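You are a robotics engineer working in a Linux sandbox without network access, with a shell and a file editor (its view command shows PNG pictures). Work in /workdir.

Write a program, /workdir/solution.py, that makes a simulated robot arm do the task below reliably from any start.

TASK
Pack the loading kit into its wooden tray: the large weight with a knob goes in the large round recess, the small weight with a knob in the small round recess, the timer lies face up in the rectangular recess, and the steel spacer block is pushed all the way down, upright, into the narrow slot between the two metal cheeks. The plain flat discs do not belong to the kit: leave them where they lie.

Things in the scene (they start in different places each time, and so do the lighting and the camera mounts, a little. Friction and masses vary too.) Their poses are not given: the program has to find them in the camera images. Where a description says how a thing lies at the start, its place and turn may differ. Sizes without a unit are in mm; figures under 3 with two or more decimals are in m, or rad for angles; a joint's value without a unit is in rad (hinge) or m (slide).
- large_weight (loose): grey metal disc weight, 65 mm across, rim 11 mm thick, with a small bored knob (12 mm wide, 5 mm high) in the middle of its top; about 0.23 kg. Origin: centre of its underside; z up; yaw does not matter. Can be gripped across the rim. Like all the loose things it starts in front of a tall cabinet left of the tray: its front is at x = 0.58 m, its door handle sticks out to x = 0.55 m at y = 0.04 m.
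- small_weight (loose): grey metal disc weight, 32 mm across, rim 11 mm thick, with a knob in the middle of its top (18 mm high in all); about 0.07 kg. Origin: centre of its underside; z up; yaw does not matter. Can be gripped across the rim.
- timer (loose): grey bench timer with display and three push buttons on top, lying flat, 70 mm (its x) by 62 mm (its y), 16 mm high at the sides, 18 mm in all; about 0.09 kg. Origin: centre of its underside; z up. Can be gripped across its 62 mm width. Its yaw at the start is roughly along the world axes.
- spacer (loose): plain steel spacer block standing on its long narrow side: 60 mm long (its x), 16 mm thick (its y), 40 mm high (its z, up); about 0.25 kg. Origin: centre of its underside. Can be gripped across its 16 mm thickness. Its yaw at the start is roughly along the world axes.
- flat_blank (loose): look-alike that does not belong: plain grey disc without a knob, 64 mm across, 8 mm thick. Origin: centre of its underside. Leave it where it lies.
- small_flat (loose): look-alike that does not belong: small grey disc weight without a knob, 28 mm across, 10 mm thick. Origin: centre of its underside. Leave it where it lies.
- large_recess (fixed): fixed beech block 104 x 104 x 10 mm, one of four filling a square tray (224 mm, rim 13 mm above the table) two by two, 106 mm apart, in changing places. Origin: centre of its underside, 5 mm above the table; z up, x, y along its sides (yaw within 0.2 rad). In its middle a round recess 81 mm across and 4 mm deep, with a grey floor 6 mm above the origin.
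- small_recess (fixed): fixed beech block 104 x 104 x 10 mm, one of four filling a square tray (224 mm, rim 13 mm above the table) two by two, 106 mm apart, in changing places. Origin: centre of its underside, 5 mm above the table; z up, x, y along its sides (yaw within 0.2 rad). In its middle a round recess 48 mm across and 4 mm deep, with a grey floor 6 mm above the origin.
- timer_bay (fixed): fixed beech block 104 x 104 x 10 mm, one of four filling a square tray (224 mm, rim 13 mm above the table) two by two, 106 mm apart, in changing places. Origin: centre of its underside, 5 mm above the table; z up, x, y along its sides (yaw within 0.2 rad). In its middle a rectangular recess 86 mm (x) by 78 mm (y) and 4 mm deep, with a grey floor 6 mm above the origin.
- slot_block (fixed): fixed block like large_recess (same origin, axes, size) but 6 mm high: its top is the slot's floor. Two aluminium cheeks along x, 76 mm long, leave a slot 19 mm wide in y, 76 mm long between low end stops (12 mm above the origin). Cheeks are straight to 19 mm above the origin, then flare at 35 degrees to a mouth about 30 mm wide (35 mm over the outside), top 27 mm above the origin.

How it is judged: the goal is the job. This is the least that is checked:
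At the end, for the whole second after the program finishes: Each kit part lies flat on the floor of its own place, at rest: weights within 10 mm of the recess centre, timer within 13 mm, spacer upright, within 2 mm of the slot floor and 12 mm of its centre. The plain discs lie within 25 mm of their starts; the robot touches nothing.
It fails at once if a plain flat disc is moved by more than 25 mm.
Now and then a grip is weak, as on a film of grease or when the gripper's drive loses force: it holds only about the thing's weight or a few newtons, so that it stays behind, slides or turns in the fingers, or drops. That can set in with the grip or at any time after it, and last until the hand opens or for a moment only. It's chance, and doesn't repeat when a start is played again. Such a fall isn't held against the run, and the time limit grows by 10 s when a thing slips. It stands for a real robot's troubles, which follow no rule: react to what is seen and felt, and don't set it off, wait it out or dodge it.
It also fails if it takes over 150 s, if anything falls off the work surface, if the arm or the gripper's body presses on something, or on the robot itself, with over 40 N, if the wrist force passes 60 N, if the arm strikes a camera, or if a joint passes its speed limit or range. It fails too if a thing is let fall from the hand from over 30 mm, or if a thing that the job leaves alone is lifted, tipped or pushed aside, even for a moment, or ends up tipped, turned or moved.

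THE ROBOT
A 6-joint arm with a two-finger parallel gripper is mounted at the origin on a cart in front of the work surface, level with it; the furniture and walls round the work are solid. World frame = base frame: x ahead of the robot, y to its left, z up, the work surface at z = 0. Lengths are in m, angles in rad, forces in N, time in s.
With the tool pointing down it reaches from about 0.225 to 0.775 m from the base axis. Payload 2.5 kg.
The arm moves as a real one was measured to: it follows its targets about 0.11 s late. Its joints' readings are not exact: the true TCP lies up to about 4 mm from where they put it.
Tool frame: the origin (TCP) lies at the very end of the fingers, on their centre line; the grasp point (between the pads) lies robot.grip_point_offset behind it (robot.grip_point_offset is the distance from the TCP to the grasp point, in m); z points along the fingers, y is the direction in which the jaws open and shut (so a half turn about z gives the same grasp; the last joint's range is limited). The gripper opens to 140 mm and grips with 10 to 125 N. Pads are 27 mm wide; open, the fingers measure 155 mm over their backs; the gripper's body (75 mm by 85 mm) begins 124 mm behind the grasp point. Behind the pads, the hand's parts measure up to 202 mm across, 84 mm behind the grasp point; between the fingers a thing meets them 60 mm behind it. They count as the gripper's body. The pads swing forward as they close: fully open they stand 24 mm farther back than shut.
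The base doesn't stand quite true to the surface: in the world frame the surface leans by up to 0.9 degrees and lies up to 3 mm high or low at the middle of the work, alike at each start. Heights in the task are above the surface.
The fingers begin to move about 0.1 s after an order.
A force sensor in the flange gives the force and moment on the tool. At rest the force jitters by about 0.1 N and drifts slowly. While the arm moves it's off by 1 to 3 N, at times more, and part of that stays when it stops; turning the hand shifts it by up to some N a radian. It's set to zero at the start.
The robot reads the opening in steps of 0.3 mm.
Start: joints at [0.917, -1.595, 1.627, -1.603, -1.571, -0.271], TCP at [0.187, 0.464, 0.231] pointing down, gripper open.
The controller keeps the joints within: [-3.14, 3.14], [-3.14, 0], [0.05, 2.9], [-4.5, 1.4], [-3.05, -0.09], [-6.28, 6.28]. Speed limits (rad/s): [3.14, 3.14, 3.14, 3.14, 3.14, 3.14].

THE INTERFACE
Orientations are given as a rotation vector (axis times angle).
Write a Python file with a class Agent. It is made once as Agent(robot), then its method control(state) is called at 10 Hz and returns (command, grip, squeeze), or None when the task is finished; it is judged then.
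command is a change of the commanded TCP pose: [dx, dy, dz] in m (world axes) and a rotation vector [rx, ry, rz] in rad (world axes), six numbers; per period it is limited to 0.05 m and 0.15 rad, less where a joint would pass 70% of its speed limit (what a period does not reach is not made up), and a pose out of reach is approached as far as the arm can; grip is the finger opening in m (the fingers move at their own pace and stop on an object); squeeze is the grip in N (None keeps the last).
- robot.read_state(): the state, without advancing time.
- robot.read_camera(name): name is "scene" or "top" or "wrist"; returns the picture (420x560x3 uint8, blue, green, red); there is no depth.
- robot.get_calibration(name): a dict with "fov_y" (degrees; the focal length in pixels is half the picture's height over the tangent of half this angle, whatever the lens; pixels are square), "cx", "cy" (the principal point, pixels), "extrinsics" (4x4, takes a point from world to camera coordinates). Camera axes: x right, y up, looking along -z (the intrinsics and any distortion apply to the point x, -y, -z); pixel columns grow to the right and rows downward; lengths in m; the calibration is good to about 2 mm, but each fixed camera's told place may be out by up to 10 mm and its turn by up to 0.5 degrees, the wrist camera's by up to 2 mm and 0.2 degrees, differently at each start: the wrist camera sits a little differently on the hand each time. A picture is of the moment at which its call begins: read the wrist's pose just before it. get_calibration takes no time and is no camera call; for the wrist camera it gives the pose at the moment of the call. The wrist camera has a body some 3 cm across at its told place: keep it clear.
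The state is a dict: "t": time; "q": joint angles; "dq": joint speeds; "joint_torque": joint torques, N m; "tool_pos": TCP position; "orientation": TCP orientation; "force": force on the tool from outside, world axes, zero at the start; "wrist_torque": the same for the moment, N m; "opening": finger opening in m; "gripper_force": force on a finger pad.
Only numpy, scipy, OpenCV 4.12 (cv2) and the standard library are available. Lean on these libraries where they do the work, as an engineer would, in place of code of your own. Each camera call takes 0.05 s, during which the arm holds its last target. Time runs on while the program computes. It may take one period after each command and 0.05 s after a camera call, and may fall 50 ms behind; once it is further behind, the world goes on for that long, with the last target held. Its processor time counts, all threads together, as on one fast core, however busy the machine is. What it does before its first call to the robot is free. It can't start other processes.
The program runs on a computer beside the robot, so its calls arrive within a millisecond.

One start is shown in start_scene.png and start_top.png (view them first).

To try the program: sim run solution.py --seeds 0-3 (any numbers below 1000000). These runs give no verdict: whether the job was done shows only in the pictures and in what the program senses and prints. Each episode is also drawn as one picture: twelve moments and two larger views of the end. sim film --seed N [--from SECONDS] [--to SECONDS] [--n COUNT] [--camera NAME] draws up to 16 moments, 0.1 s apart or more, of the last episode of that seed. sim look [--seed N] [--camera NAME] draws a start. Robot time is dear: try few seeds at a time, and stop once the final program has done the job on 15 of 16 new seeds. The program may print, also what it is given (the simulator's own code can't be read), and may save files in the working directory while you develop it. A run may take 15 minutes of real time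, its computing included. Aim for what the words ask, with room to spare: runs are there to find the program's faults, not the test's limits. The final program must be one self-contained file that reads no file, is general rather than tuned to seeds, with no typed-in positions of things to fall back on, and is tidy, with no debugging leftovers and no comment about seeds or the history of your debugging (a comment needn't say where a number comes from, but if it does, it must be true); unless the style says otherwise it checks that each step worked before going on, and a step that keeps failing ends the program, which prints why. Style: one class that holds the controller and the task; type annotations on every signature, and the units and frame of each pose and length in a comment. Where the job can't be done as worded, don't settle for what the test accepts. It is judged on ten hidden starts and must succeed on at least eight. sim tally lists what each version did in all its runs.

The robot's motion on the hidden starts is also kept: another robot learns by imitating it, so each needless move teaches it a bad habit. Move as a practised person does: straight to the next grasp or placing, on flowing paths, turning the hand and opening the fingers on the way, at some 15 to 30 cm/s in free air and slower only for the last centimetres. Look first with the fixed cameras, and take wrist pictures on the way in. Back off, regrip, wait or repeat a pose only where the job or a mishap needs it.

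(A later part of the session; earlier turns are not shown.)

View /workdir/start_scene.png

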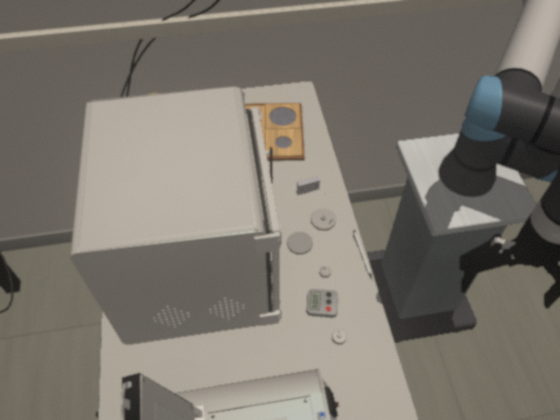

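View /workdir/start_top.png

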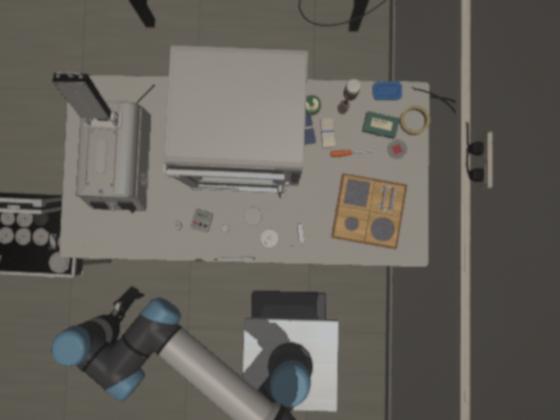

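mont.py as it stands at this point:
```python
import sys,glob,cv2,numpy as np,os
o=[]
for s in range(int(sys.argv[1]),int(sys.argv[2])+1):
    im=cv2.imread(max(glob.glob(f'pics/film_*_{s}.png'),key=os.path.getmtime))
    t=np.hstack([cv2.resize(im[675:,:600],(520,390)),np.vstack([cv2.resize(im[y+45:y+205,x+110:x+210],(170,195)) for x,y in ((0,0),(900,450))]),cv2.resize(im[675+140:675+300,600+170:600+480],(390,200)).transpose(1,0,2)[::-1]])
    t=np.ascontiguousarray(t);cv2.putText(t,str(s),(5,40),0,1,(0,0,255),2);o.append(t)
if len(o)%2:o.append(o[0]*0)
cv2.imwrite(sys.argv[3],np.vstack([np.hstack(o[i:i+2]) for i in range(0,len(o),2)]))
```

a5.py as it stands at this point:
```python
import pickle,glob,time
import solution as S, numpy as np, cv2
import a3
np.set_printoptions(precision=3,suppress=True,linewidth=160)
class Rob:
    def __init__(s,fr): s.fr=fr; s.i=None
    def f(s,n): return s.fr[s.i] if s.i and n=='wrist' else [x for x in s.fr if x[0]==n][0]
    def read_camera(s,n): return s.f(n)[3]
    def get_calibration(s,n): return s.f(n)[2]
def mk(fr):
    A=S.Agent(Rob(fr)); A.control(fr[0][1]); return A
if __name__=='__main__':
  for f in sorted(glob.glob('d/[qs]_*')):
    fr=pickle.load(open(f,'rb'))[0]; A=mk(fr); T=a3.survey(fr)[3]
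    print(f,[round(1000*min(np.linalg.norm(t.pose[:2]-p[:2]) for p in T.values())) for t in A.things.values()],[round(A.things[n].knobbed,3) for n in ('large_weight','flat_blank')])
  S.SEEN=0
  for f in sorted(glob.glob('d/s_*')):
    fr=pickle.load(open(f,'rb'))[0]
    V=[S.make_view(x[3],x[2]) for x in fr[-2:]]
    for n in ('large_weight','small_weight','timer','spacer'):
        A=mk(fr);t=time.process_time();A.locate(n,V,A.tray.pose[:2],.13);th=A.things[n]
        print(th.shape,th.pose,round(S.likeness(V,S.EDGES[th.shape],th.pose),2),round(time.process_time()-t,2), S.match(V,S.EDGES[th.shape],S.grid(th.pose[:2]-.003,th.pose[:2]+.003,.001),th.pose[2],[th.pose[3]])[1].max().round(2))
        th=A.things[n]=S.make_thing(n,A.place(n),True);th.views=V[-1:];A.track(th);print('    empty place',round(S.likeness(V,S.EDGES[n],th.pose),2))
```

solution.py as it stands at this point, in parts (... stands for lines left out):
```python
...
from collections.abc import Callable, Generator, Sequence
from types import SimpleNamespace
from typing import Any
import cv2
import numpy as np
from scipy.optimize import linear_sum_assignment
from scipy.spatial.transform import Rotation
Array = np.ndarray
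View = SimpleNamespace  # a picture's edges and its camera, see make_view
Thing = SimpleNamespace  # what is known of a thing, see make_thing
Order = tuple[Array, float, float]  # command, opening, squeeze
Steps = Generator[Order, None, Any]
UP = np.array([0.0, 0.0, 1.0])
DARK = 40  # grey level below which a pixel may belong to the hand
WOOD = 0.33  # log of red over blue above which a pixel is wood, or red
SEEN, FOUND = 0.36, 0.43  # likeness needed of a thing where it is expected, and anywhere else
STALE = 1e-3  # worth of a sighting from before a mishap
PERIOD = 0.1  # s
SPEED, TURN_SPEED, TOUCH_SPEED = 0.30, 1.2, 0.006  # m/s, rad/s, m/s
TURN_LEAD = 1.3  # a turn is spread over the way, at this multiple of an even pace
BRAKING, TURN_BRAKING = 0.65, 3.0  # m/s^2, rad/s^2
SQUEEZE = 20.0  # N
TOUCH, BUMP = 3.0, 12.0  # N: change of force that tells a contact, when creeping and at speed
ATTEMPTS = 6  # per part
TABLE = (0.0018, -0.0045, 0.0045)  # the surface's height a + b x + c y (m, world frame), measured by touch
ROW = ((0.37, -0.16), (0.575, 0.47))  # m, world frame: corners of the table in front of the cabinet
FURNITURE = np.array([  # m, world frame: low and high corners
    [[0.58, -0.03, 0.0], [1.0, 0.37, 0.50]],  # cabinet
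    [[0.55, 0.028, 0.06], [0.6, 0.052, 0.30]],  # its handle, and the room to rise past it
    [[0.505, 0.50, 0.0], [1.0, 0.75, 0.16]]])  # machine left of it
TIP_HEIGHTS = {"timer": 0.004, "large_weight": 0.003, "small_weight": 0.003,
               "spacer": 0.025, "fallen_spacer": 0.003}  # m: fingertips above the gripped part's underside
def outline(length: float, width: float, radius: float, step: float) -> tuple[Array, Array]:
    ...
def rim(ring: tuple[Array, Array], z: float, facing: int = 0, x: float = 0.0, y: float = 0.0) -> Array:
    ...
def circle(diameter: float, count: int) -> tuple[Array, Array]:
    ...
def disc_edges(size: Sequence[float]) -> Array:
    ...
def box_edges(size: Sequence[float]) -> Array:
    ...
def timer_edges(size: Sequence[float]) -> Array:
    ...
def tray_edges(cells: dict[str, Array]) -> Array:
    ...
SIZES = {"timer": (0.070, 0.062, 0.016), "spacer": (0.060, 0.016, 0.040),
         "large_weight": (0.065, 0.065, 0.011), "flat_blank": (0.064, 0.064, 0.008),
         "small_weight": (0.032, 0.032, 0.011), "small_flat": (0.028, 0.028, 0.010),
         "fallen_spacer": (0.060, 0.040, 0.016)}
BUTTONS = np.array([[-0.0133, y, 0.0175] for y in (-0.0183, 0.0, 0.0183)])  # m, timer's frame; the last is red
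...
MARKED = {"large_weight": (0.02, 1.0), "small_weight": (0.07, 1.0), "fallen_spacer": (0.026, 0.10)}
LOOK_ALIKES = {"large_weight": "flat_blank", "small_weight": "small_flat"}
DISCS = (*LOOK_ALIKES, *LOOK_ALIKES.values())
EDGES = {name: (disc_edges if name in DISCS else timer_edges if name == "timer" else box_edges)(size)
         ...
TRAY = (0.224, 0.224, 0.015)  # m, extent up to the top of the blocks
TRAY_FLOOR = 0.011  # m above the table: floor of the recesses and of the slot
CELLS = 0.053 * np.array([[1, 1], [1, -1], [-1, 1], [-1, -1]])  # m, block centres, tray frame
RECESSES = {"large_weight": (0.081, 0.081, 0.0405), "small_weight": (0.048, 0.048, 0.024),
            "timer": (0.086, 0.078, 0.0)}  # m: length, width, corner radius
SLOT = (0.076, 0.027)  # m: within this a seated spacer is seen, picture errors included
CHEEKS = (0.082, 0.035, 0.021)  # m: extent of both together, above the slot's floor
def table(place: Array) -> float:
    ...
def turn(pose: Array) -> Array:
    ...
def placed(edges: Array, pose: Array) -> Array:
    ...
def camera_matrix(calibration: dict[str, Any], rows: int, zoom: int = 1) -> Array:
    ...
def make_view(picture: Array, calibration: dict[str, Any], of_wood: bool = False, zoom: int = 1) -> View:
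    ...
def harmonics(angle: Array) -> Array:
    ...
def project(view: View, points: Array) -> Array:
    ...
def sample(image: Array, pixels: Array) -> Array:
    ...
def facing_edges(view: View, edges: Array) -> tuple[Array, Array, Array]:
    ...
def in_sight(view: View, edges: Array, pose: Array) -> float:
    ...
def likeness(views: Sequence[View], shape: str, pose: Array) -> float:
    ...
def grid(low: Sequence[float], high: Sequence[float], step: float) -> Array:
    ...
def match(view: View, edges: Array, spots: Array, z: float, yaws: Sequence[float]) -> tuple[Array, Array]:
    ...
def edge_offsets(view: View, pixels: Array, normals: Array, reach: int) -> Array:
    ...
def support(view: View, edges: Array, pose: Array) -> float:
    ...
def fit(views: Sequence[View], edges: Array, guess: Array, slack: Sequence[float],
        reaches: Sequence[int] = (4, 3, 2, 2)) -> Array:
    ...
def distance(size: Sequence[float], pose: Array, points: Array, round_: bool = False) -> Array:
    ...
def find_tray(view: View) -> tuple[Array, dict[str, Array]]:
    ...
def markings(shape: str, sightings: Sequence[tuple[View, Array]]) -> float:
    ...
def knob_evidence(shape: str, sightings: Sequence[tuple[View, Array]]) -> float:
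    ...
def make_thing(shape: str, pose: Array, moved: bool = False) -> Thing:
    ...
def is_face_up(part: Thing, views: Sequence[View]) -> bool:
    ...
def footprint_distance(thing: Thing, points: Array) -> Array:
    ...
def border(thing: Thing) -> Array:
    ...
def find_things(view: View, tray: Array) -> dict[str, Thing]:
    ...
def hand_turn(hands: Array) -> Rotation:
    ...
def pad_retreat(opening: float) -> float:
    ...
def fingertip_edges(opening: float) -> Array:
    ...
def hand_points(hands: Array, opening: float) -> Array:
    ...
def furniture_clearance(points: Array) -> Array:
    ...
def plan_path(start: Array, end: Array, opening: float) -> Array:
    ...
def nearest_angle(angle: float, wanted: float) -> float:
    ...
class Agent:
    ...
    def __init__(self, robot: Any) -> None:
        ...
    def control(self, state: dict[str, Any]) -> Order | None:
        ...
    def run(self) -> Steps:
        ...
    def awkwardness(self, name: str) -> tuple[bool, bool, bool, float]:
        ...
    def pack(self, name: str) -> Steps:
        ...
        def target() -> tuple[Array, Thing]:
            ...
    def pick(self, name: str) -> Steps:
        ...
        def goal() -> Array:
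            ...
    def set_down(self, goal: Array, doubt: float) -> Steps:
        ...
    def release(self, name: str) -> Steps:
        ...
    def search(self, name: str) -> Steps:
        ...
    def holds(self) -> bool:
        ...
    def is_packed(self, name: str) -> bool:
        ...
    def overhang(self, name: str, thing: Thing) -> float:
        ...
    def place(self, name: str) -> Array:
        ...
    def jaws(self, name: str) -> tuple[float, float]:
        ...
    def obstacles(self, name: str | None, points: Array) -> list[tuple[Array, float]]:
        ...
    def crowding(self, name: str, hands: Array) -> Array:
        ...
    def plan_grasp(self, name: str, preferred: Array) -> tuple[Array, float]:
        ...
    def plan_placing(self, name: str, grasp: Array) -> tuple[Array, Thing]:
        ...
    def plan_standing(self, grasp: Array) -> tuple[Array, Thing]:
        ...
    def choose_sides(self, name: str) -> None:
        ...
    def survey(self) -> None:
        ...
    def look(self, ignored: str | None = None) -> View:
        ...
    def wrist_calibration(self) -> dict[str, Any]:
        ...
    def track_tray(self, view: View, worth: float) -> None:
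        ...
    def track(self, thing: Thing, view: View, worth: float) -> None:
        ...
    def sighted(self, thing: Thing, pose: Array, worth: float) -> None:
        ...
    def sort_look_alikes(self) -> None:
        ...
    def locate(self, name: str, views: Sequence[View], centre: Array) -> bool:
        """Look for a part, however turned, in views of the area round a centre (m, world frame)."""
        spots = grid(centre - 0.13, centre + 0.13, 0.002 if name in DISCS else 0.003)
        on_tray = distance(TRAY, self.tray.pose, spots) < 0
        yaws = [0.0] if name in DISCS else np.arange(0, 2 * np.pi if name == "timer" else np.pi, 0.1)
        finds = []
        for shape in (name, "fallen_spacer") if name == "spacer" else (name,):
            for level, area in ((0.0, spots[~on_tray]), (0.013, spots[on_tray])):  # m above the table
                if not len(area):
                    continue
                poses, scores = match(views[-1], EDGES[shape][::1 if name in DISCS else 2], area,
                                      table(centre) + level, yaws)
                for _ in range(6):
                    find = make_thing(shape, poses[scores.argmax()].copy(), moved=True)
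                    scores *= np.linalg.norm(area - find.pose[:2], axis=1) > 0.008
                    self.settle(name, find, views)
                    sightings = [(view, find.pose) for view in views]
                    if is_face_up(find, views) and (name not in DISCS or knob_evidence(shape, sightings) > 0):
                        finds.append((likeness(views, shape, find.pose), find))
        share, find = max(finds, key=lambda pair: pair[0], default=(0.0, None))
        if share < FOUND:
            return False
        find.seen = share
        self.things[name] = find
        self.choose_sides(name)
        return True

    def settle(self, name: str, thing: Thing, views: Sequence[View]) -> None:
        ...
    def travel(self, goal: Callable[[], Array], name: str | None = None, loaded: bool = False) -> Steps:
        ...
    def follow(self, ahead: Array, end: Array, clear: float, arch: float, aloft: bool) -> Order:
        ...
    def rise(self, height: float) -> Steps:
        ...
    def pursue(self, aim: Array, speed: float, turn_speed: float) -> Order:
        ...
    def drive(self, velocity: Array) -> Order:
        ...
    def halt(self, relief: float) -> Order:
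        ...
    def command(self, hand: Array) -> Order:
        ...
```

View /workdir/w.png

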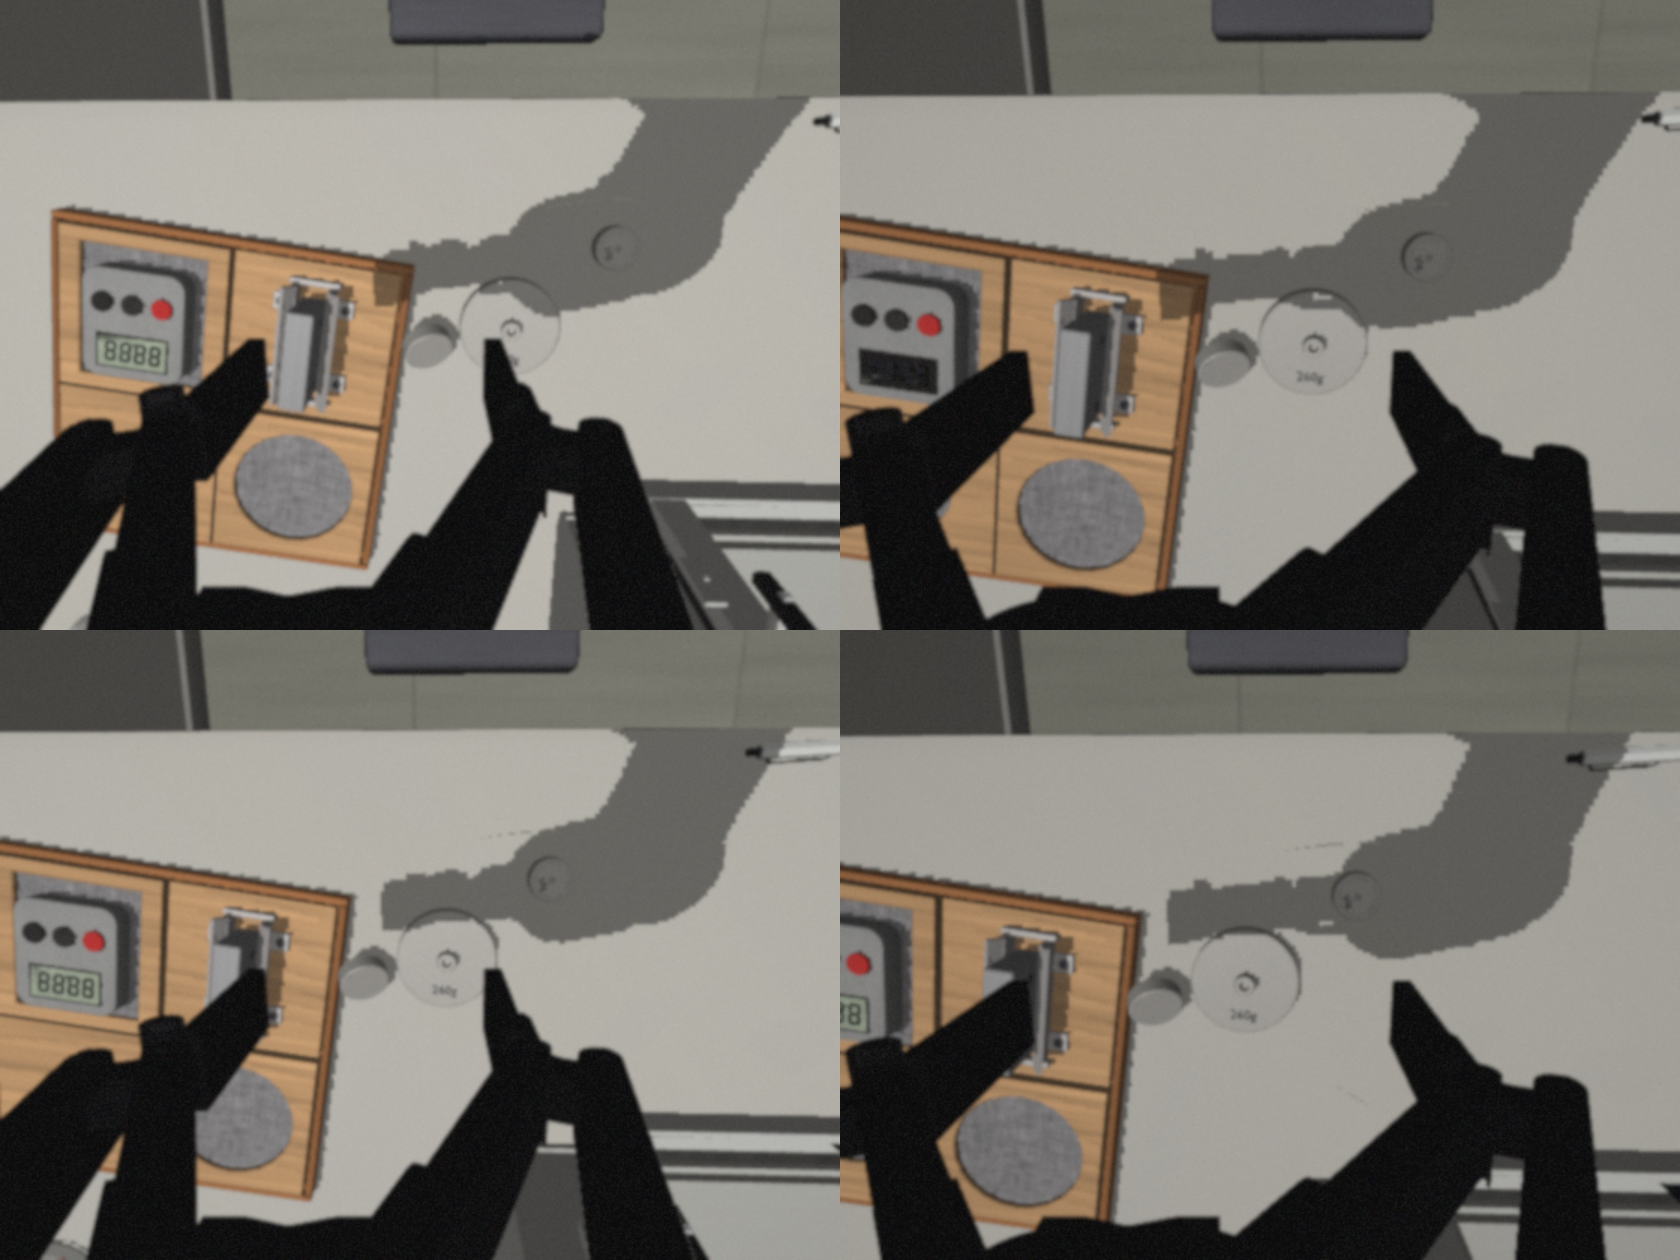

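```bash
cd /workdir; cat ed.py - > e15.py <<'E'
rep('''                    sightings = [(view, find.pose) for view in views]
                    if is_face_up(find, views) and (name not in DISCS or knob_evidence(shape, sightings) > 0):
''','''                    look_alike = (name in DISCS and not level
                                  and knob_evidence(shape, [(view, find.pose) for view in views]) <= 0)
                    if is_face_up(find, views) and not look_alike:
''')
save()
E
python3 e15.py; OMP_NUM_THREADS=1 python3 a7.py | cut -d'|' -f2 | tail -25 | sed -n '7p;15p'; md5sum solution.py; sim run solution.py --seeds 200-207 | grep -v -e drawn -e printed; python3 mont.py 200 207 w.png
```

View /workdir/w.png

```text
 not found
 small_weight [ 0.452 -0.278  0.011  0.   ] L0.48 m-1.000
68b057589681e8b7d4e7543eb1720ba1  solution.py
seed 200: ran (30.72 s, 0.53 s of it while the program computed)
  peaks (forces smoothed over 0.04 s; joint_speed as a share of its limit): {'wrist_N': 11.24, 'joint_speed': 0.58}
    All four parts were seen in their places.
seed 201: ran (28.28 s, 0.48 s of it while the program computed)
  peaks (forces smoothed over 0.04 s; joint_speed as a share of its limit): {'wrist_N': 8.86, 'joint_speed': 0.48}
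    All four parts were seen in their places.
seed 202: ran (30.18 s, 0.43 s of it while the program computed)
  peaks (forces smoothed over 0.04 s; joint_speed as a share of its limit): {'wrist_N': 10.19, 'joint_speed': 0.46}
    All four parts were seen in their places.
seed 203: ran (32.38 s, 0.68 s of it while the program computed)
  peaks (forces smoothed over 0.04 s; joint_speed as a share of its limit): {'wrist_N': 10.65, 'joint_speed': 0.59}
    17.6 s: spacer was not seen where it was expected.
    All four parts were seen in their places.
seed 204: ran (40.9 s, 1.3 s of it while the program computed)
  peaks (forces smoothed over 0.04 s; joint_speed as a share of its limit): {'wrist_N': 32.29, 'joint_speed': 0.47}
    11.2 s: spacer was not gripped: the fingers stopped at 0 mm.
    All four parts were seen in their places.
seed 205: ran (31.94 s, 0.54 s of it while the program computed)
  peaks (forces smoothed over 0.04 s; joint_speed as a share of its limit): {'wrist_N': 10.81, 'joint_speed': 0.54}
    All four parts were seen in their places.
seed 206: ran (29.14 s, 0.54 s of it while the program computed)
  peaks (forces smoothed over 0.04 s; joint_speed as a share of its limit): {'wrist_N': 23.64, 'joint_speed': 0.51}
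    All four parts were seen in their places.
seed 207: ran (30.72 s, 0.47 s of it while the program computed)
  peaks (forces smoothed over 0.04 s; joint_speed as a share of its limit): {'wrist_N': 6.98, 'joint_speed': 0.47}
    All four parts were seen in their places.
8 run
```

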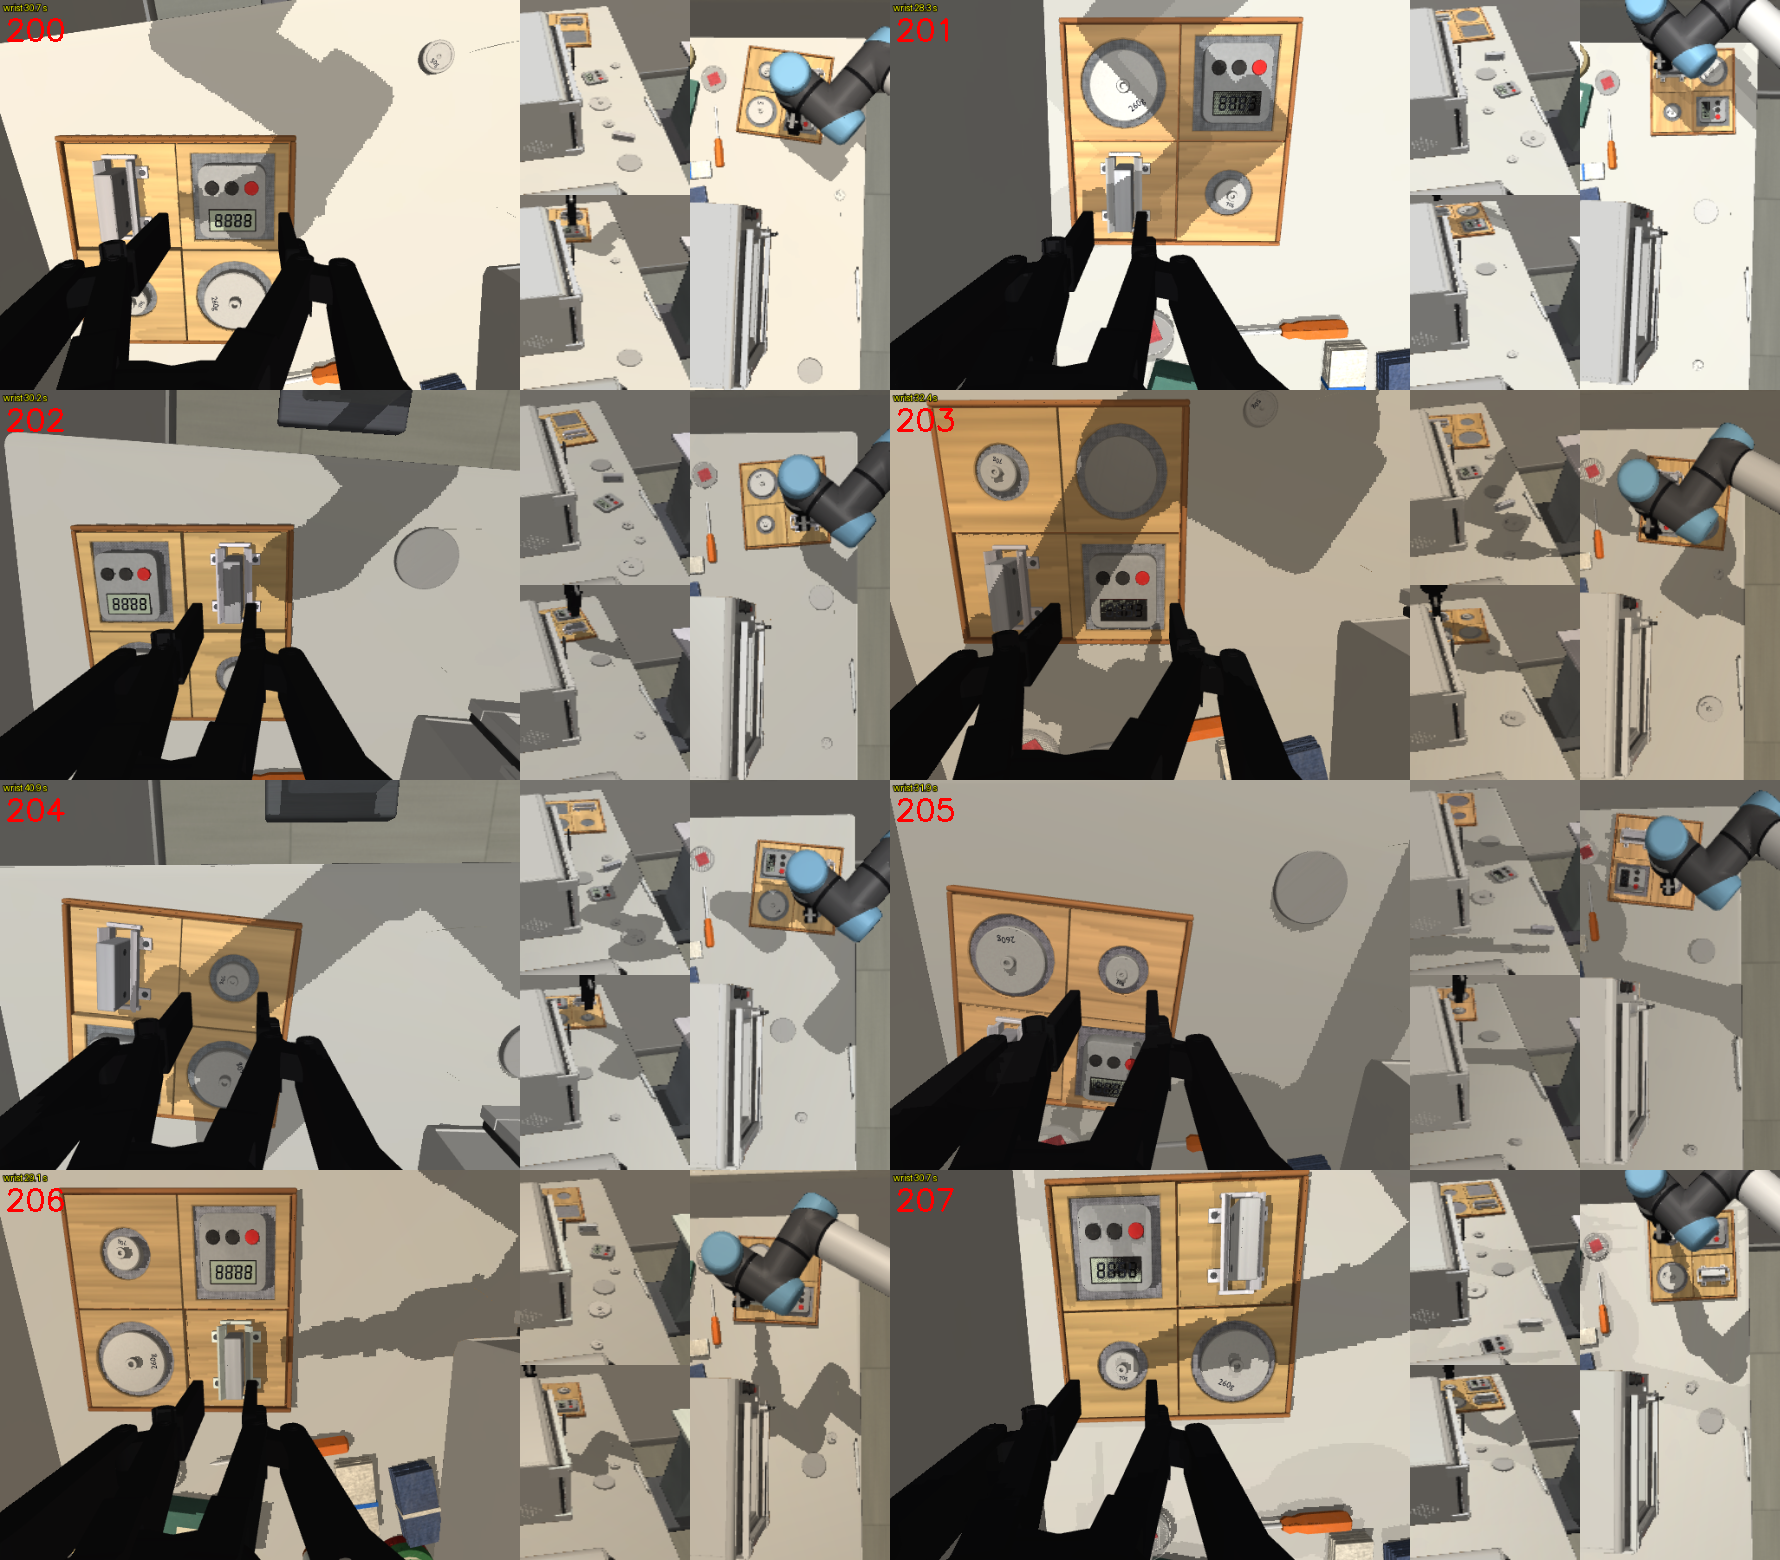

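```bash
cd /workdir; sim run dev.py --seeds 203-204 | tee o.txt | grep -v drawn; K=$(awk '/log/{print $2}' o.txt); for k in $K; do echo $k; grep '^ ' d/r_$k.txt | grep -v tray | head -32; done; cat > a8.py <<'E'
from a5 import *
import sys
o=[]
for k in sys.argv[1:]:
    fr=pickle.load(open(f'd/r_{k}.pkl','rb'))[0];A=mk(fr);v=S.make_view(fr[0][3],fr[0][2],zoom=3)
    im=cv2.resize(fr[0][3],None,fx=3,fy=3,interpolation=cv2.INTER_CUBIC)
    for n,t in A.things.items():
        print(n,t.pose[:4],t.knobbed)
        for q in S.facing_edges(v,S.placed(S.EDGES[n],t.pose))[1].round().astype(int): im[q[1],q[0]]=(0,0,255) if 'flat' in n else (255,0,0)
    c=S.project(v,np.array([.5,.18,0])).astype(int)
    o+= [np.hstack([im[c[1]-210:c[1]+210,c[0]-280:c[0]+280]]+[fr[i][3] for i in (2,4)]),np.hstack([fr[i][3] for i in (5,9,10)])]
cv2.imwrite('w.png',np.vstack(o))
E
python3 a8.py $K
```

View /workdir/w.png

```text
seed 203: ran (33.7 s, 0.6 s of it while the program computed)
  peaks (forces smoothed over 0.04 s; joint_speed as a share of its limit): {'wrist_N': 11.32, 'joint_speed': 0.59}
  printed:
    log 0.4882
      t6.3 w61.7 touch-0.3 Fmax[2.8 2.3 9.2] hand[ 0.45 -0.21  0.01  3.14  0.  ] d(0.0,)
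      t14.4 w29.5 touch-0.3 Fmax[2.8 1.9 7.5] hand[ 0.44 -0.31  0.01  2.99  0.  ] d(0.0,)
    18.8 s: spacer was not gripped: the fingers stopped at 0 mm.
      locate 24 (array([0.462 , 0.2272]),) True spacer [ 0.4353  0.1862  0.0007  0.2252 -0.     -0.    ] 0.7
      t25.9 w14.9 touch-1.0 Fmax[1.6 1.2 8.3] hand[ 0.54 -0.32  0.03  3.04  0.  ] d(0.0,)
      t31.4 w61.0 touch-0.3 Fmax[2.3 1.8 9.8] hand[ 0.55 -0.22  0.01  3.04  0.  ] d(0.0,)
    All four parts were seen in their places.
    {'large_weight': [3.2, -1.7], 'small_weight': [0.9, -1.0], 'timer': [0.1, 0.3], 'spacer': [0.6, 0.3]}
seed 204: ran (40.9 s, 1.25 s of it while the program computed)
  peaks (forces smoothed over 0.04 s; joint_speed as a share of its limit): {'wrist_N': 31.72, 'joint_speed': 0.47}
  printed:
    log 0.5020
      t7.3 w60.0 touch-0.3 Fmax[2.  1.2 8.5] hand[ 0.55 -0.23  0.01  3.14  0.  ] d(0.0,)
    11.3 s: spacer was not gripped: the fingers stopped at 0 mm.
      locate 12 (array([0.4884, 0.3537]),) False spacer [ 0.4884  0.3537  0.0011 -0.7729  0.      0.    ] 0.01
      locate 14 (array([0.46, 0.4 ]),) False spacer [ 0.4884  0.3537  0.0011 -0.7729  0.      0.    ] 0.01
      locate 16 (array([0.46, 0.24]),) False spacer [ 0.4884  0.3537  0.0011 -0.7729  0.      0.    ] 0.02
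      locate 18 (array([0.46, 0.08]),) True spacer [ 0.4273  0.0616  0.0002  0.319  -0.     -0.    ] 0.82
      t22.9 w14.9 touch-1.0 Fmax[ 2.2  1.2 10. ] hand[ 0.44 -0.32  0.03  3.04  0.  ] d(0.0,)
      t26.4 w60.7 touch0.5 Fmax[1.2 0.6 4.5] hand[ 0.56 -0.22  0.01  3.89  0.24] d(0.0,)
      t33.3 w61.0 touch-0.9 Fmax[0.8 0.8 5.8] hand[ 0.54 -0.33  0.01  3.03  0.  ] d(0.0,)
      t38.6 w29.5 touch-0.0 Fmax[2.6 1.8 8.9] hand[ 0.45 -0.21  0.01  3.14  0.  ] d(0.0,)
    All four parts were seen in their places.
    {'large_weight': [-1.4, 0.9], 'small_weight': [-0.2, 0.1], 'timer': [-0.7, 1.4], 'spacer': [1.9, -1.1]}
2 run
0.4882
      #2 small_flat [ 0.4758  0.3891  0.0015 -0.    ] w0.115/0.000 d[  6.8 -11.9  -0. ] k-0.004
      #3 small_weight [ 0.4764  0.3888  0.0014 -0.    ] w0.197/0.115 d[ 0.7 -0.3 -0. ] k0.027
      #4 large_weight [0.4427 0.1083 0.0003 0.    ] w0.055/0.000 d[-2.3 -1.3  0. ] k-0.049
      #4 spacer [ 0.4358  0.2394  0.0011 -0.5026] w0.028/0.000 d[37.1  2.2 97.4] k0.000
      #4 small_weight [0.4763 0.3894 0.0014 0.    ] w0.116/0.197 d[-0.1  0.6  0. ] k0.083
      #5 large_weight [ 0.4424  0.1066  0.0003 -0.    ] w0.266/0.055 d[-0.3 -1.7 -0. ] k-0.049
      #5 small_flat [ 0.41   -0.0814 -0.0004  0.    ] w0.044/0.000 d[-6.3 -4.   0. ] k0.001
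      #6 small_flat [ 0.4088 -0.0821 -0.0004  0.    ] w0.046/0.044 d[-1.2 -0.7  0. ] k-0.014
      #7 timer [ 0.4935 -0.0083 -0.0005  0.0373] w0.024/0.000 d[-2.1 -3.5 37.3] k0.000
      #7 small_flat [ 0.4085 -0.0811 -0.0004 -0.    ] w0.039/0.046 d[-0.3  1.  -0. ] k-0.015
      #8 timer [ 0.4929 -0.0063 -0.0005  0.0223] w0.086/0.024 d[ -0.6   1.9 -15. ] k0.000
      #8 small_flat [ 0.4085 -0.0804 -0.0004 -0.    ] w0.204/0.039 d[0.1 0.7 0. ] k-0.015
      #9 timer [ 0.4936 -0.0054 -0.0004  0.0255] w0.079/0.086 d[0.6 1.  3.2] k0.000
      #9 large_weight [ 0.4519 -0.2049  0.0099 -0.    ] w0.117/0.000 d[  2.7   1.3 105.9] kinf
      #9 small_flat [ 0.4088 -0.0796 -0.0004 -0.    ] w0.178/0.204 d[ 0.3  0.8 -0. ] k-0.139
      #10 timer [ 0.4937 -0.0053 -0.0004  0.0325] w0.046/0.079 d[0.1 0.  7. ] k0.000
      #10 small_flat [ 0.4091 -0.0802 -0.0004  0.    ] w0.040/0.178 d[ 0.3 -0.5  0. ] k-0.246
      #11 timer [ 0.494  -0.0055 -0.0004  0.0296] w0.043/0.079 d[ 0.4 -0.2  4.1] k0.000
      #11 small_weight [ 0.4766  0.3923  0.0014 -0.    ] w0.051/0.197 d[0.2 3.5 0. ] k0.127
      #11 small_flat [ 0.4096 -0.0808 -0.0004  0.    ] w0.028/0.178 d[ 0.8 -1.2  0. ] k-0.264
      #12 timer [ 0.4943 -0.0061 -0.0004  0.0183] w0.027/0.079 d[ 0.7 -0.8 -7.2] k0.000
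      #12 small_weight [ 0.4769  0.3921  0.0014 -0.    ] w0.070/0.197 d[ 0.5  3.3 -0. ] k0.148
      #13 small_weight [0.4779 0.3896 0.0014 0.    ] w0.340/0.197 d[1.5 0.8 0. ] k0.177
      #14 small_flat [ 0.409  -0.0827 -0.0004  0.    ] w0.045/0.178 d[ 0.2 -3.   0. ] k-0.275
      #15 timer [ 0.4933 -0.0084 -0.0004  0.021 ] w0.042/0.079 d[-0.3 -3.  -4.5] k0.000
      #15 small_flat [ 0.4085 -0.0812 -0.0004  0.    ] w0.039/0.178 d[-0.4 -1.6  0. ] k-0.298
      #16 timer [ 0.4931 -0.0081 -0.0004  0.0294] w0.034/0.079 d[-0.5 -2.8  3.9] k0.000
      #16 small_flat [ 0.4085 -0.0818 -0.0004  0.    ] w0.046/0.178 d[-0.3 -2.2  0. ] k-0.323
      #17 small_weight [ 0.4376 -0.3113  0.0094  0.    ] w0.174/0.000 d[ -0.3   0.1 106.3] kinf
      #17 small_flat [ 0.4088 -0.0793 -0.0004  0.    ] w0.040/0.178 d[-0.   0.3  0. ] k-0.352
      #18 timer [ 0.4932 -0.0052 -0.0004  0.037 ] w0.065/0.079 d[-0.3  0.2 11.5] k0.000
      #18 small_flat [ 0.4078 -0.0789 -0.0004  0.    ] w0.097/0.178 d[-1.1  0.7  0. ] k-0.364
0.5020
      #2 large_weight [ 0.4465  0.387   0.0015 -0.    ] w0.062/0.000 d[-9.3  1.4 -0. ] k0.035
      #2 spacer [ 0.4884  0.3537  0.0011 -0.7729] w0.011/0.000 d[ -10.9   19.4 -172.9] k0.000
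      #2 small_flat [ 0.4802  0.3175  0.001  -0.    ] w0.037/0.000 d[ 0.7  5.3 -0. ] k-0.003
      #4 large_weight [ 0.4481  0.3885  0.0015 -0.    ] w0.481/0.062 d[1.6 1.5 0. ] k0.035
      #5 timer [0.4871 0.1835 0.0004 0.0377] w0.032/0.000 d[ 1.   5.4 37.7] k0.000
      #5 flat_blank [ 0.5287  0.0954 -0.0002  0.    ] w0.033/0.000 d[0.9 5.3 0. ] k-0.066
      #5 small_weight [ 0.4309  0.0059 -0.0002  0.    ] w0.064/0.000 d[-6.8  3.8  0. ] k-0.000
      #5 small_flat [0.4804 0.3195 0.0011 0.    ] w0.039/0.037 d[0.2 1.9 0. ] k-0.013
      #6 timer [0.4864 0.1836 0.0004 0.0162] w0.047/0.032 d[ -0.7   0.1 -21.5] k0.000
      #6 flat_blank [ 0.5293  0.0953 -0.0002  0.    ] w0.045/0.033 d[ 0.5 -0.1  0. ] k-0.066
      #6 small_weight [ 0.4292  0.0067 -0.0001 -0.    ] w0.087/0.064 d[-1.7  0.8 -0. ] k0.025
      #7 flat_blank [ 0.5282  0.0953 -0.0002 -0.    ] w0.048/0.045 d[-1.1 -0.  -0. ] k-0.067
      #7 small_weight [ 0.4293  0.0067 -0.0001 -0.    ] w0.042/0.087 d[0.1 0.1 0. ] k0.042
      #9 large_weight [ 0.5532 -0.2247  0.0093 -0.    ] w0.103/0.000 d[  0.2   1.4 103.7] kinf
      #10 small_flat [0.4802 0.3169 0.0011 0.    ] w0.059/0.039 d[-0.2 -2.5  0. ] k-0.023
      #11 timer [0.4883 0.1829 0.0004 0.0167] w0.131/0.001 d[ 1.9 -0.6  0.5] k0.000
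      #11 small_flat [0.4823 0.3186 0.0011 0.    ] w0.403/0.001 d[2.1 1.7 0. ] k-0.036
      #12 timer [0.4883 0.1832 0.0004 0.0242] w0.209/0.131 d[-0.   0.2  7.5] k0.000
      #12 small_flat [ 0.4825  0.3191  0.0011 -0.    ] w0.468/0.403 d[ 0.2  0.4 -0. ] k-0.205
      #13 timer [0.4884 0.183  0.0004 0.0287] w0.155/0.209 d[ 0.1 -0.2  4.6] k0.000
      #13 small_flat [ 0.4829  0.3187  0.0011 -0.    ] w0.246/0.468 d[ 0.4 -0.3  0. ] k-0.487
      #14 timer [0.4885 0.1831 0.0004 0.0334] w0.170/0.155 d[0.1 0.1 4.6] k0.000
      #14 small_flat [ 0.4826  0.3189  0.0011 -0.    ] w0.455/0.468 d[ 0.1 -0.1  0. ] k-0.580
      #15 timer [0.4875 0.1831 0.0004 0.0191] w0.309/0.170 d[ -1.    0.  -14.3] k0.000
      #15 small_weight [ 0.4316  0.0049 -0.0001  0.    ] w0.145/0.001 d[ 2.5 -1.7  0. ] k0.053
      #15 small_flat [0.4815 0.3195 0.0011 0.    ] w0.329/0.455 d[-1.1  0.6  0. ] k-0.797
      #16 timer [0.4875 0.1833 0.0004 0.0227] w0.433/0.309 d[-0.1  0.2  3.6] k0.000
      #16 flat_blank [ 0.5302  0.0941 -0.0001  0.    ] w0.200/0.001 d[ 2.1 -1.2  0. ] k-0.069
      #16 small_weight [ 0.4315  0.0052 -0.0001 -0.    ] w0.200/0.145 d[-0.2  0.3 -0. ] k0.071
      #16 small_flat [ 0.4815  0.3194  0.0011 -0.    ] w0.252/0.329 d[-0.  -0.1 -0. ] k-0.911
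      #17 timer [0.4871 0.1835 0.0004 0.0218] w0.259/0.433 d[-0.4  0.2 -1. ] k0.000
      #17 flat_blank [ 0.5289  0.0954 -0.0002 -0.    ] w0.382/0.200 d[-1.3  1.3 -0. ] k-0.076
[0.5065 0.5032 0.0147] [ 0.6824  0.8584  0.2992 -1.4781 -0.3058  0.4576]
[0.538  0.5086 0.1181] [  6.1084  -4.3934 -13.9431   1.4099   6.9869  -1.8932]
timer [0.489 0.007 0.    0.   ] 0.0
large_weight [0.438 0.122 0.    0.   ] -0.0488056206088993
flat_blank [0.517 0.357 0.    0.   ] -0.06796285200718995
spacer [ 0.392  0.249  0.    -0.6  ] 0.0
small_weight [ 0.41  -0.065  0.     0.   ] 0.000654
small_flat [0.469 0.401 0.    0.   ] -0.0040100000000000005
timer [0.495 0.177 0.    0.   ] 0.0
large_weight [0.456 0.386 0.    0.   ] 0.0354523666866387
flat_blank [0.537 0.089 0.    0.   ] -0.0659016393442623
spacer [ 0.509  0.333  0.    -0.6  ] 0.0
small_weight [0.447 0.001 0.    0.   ] -6.000000000000172e-06
small_flat [0.489 0.311 0.    0.   ] -0.003108000000000001
```

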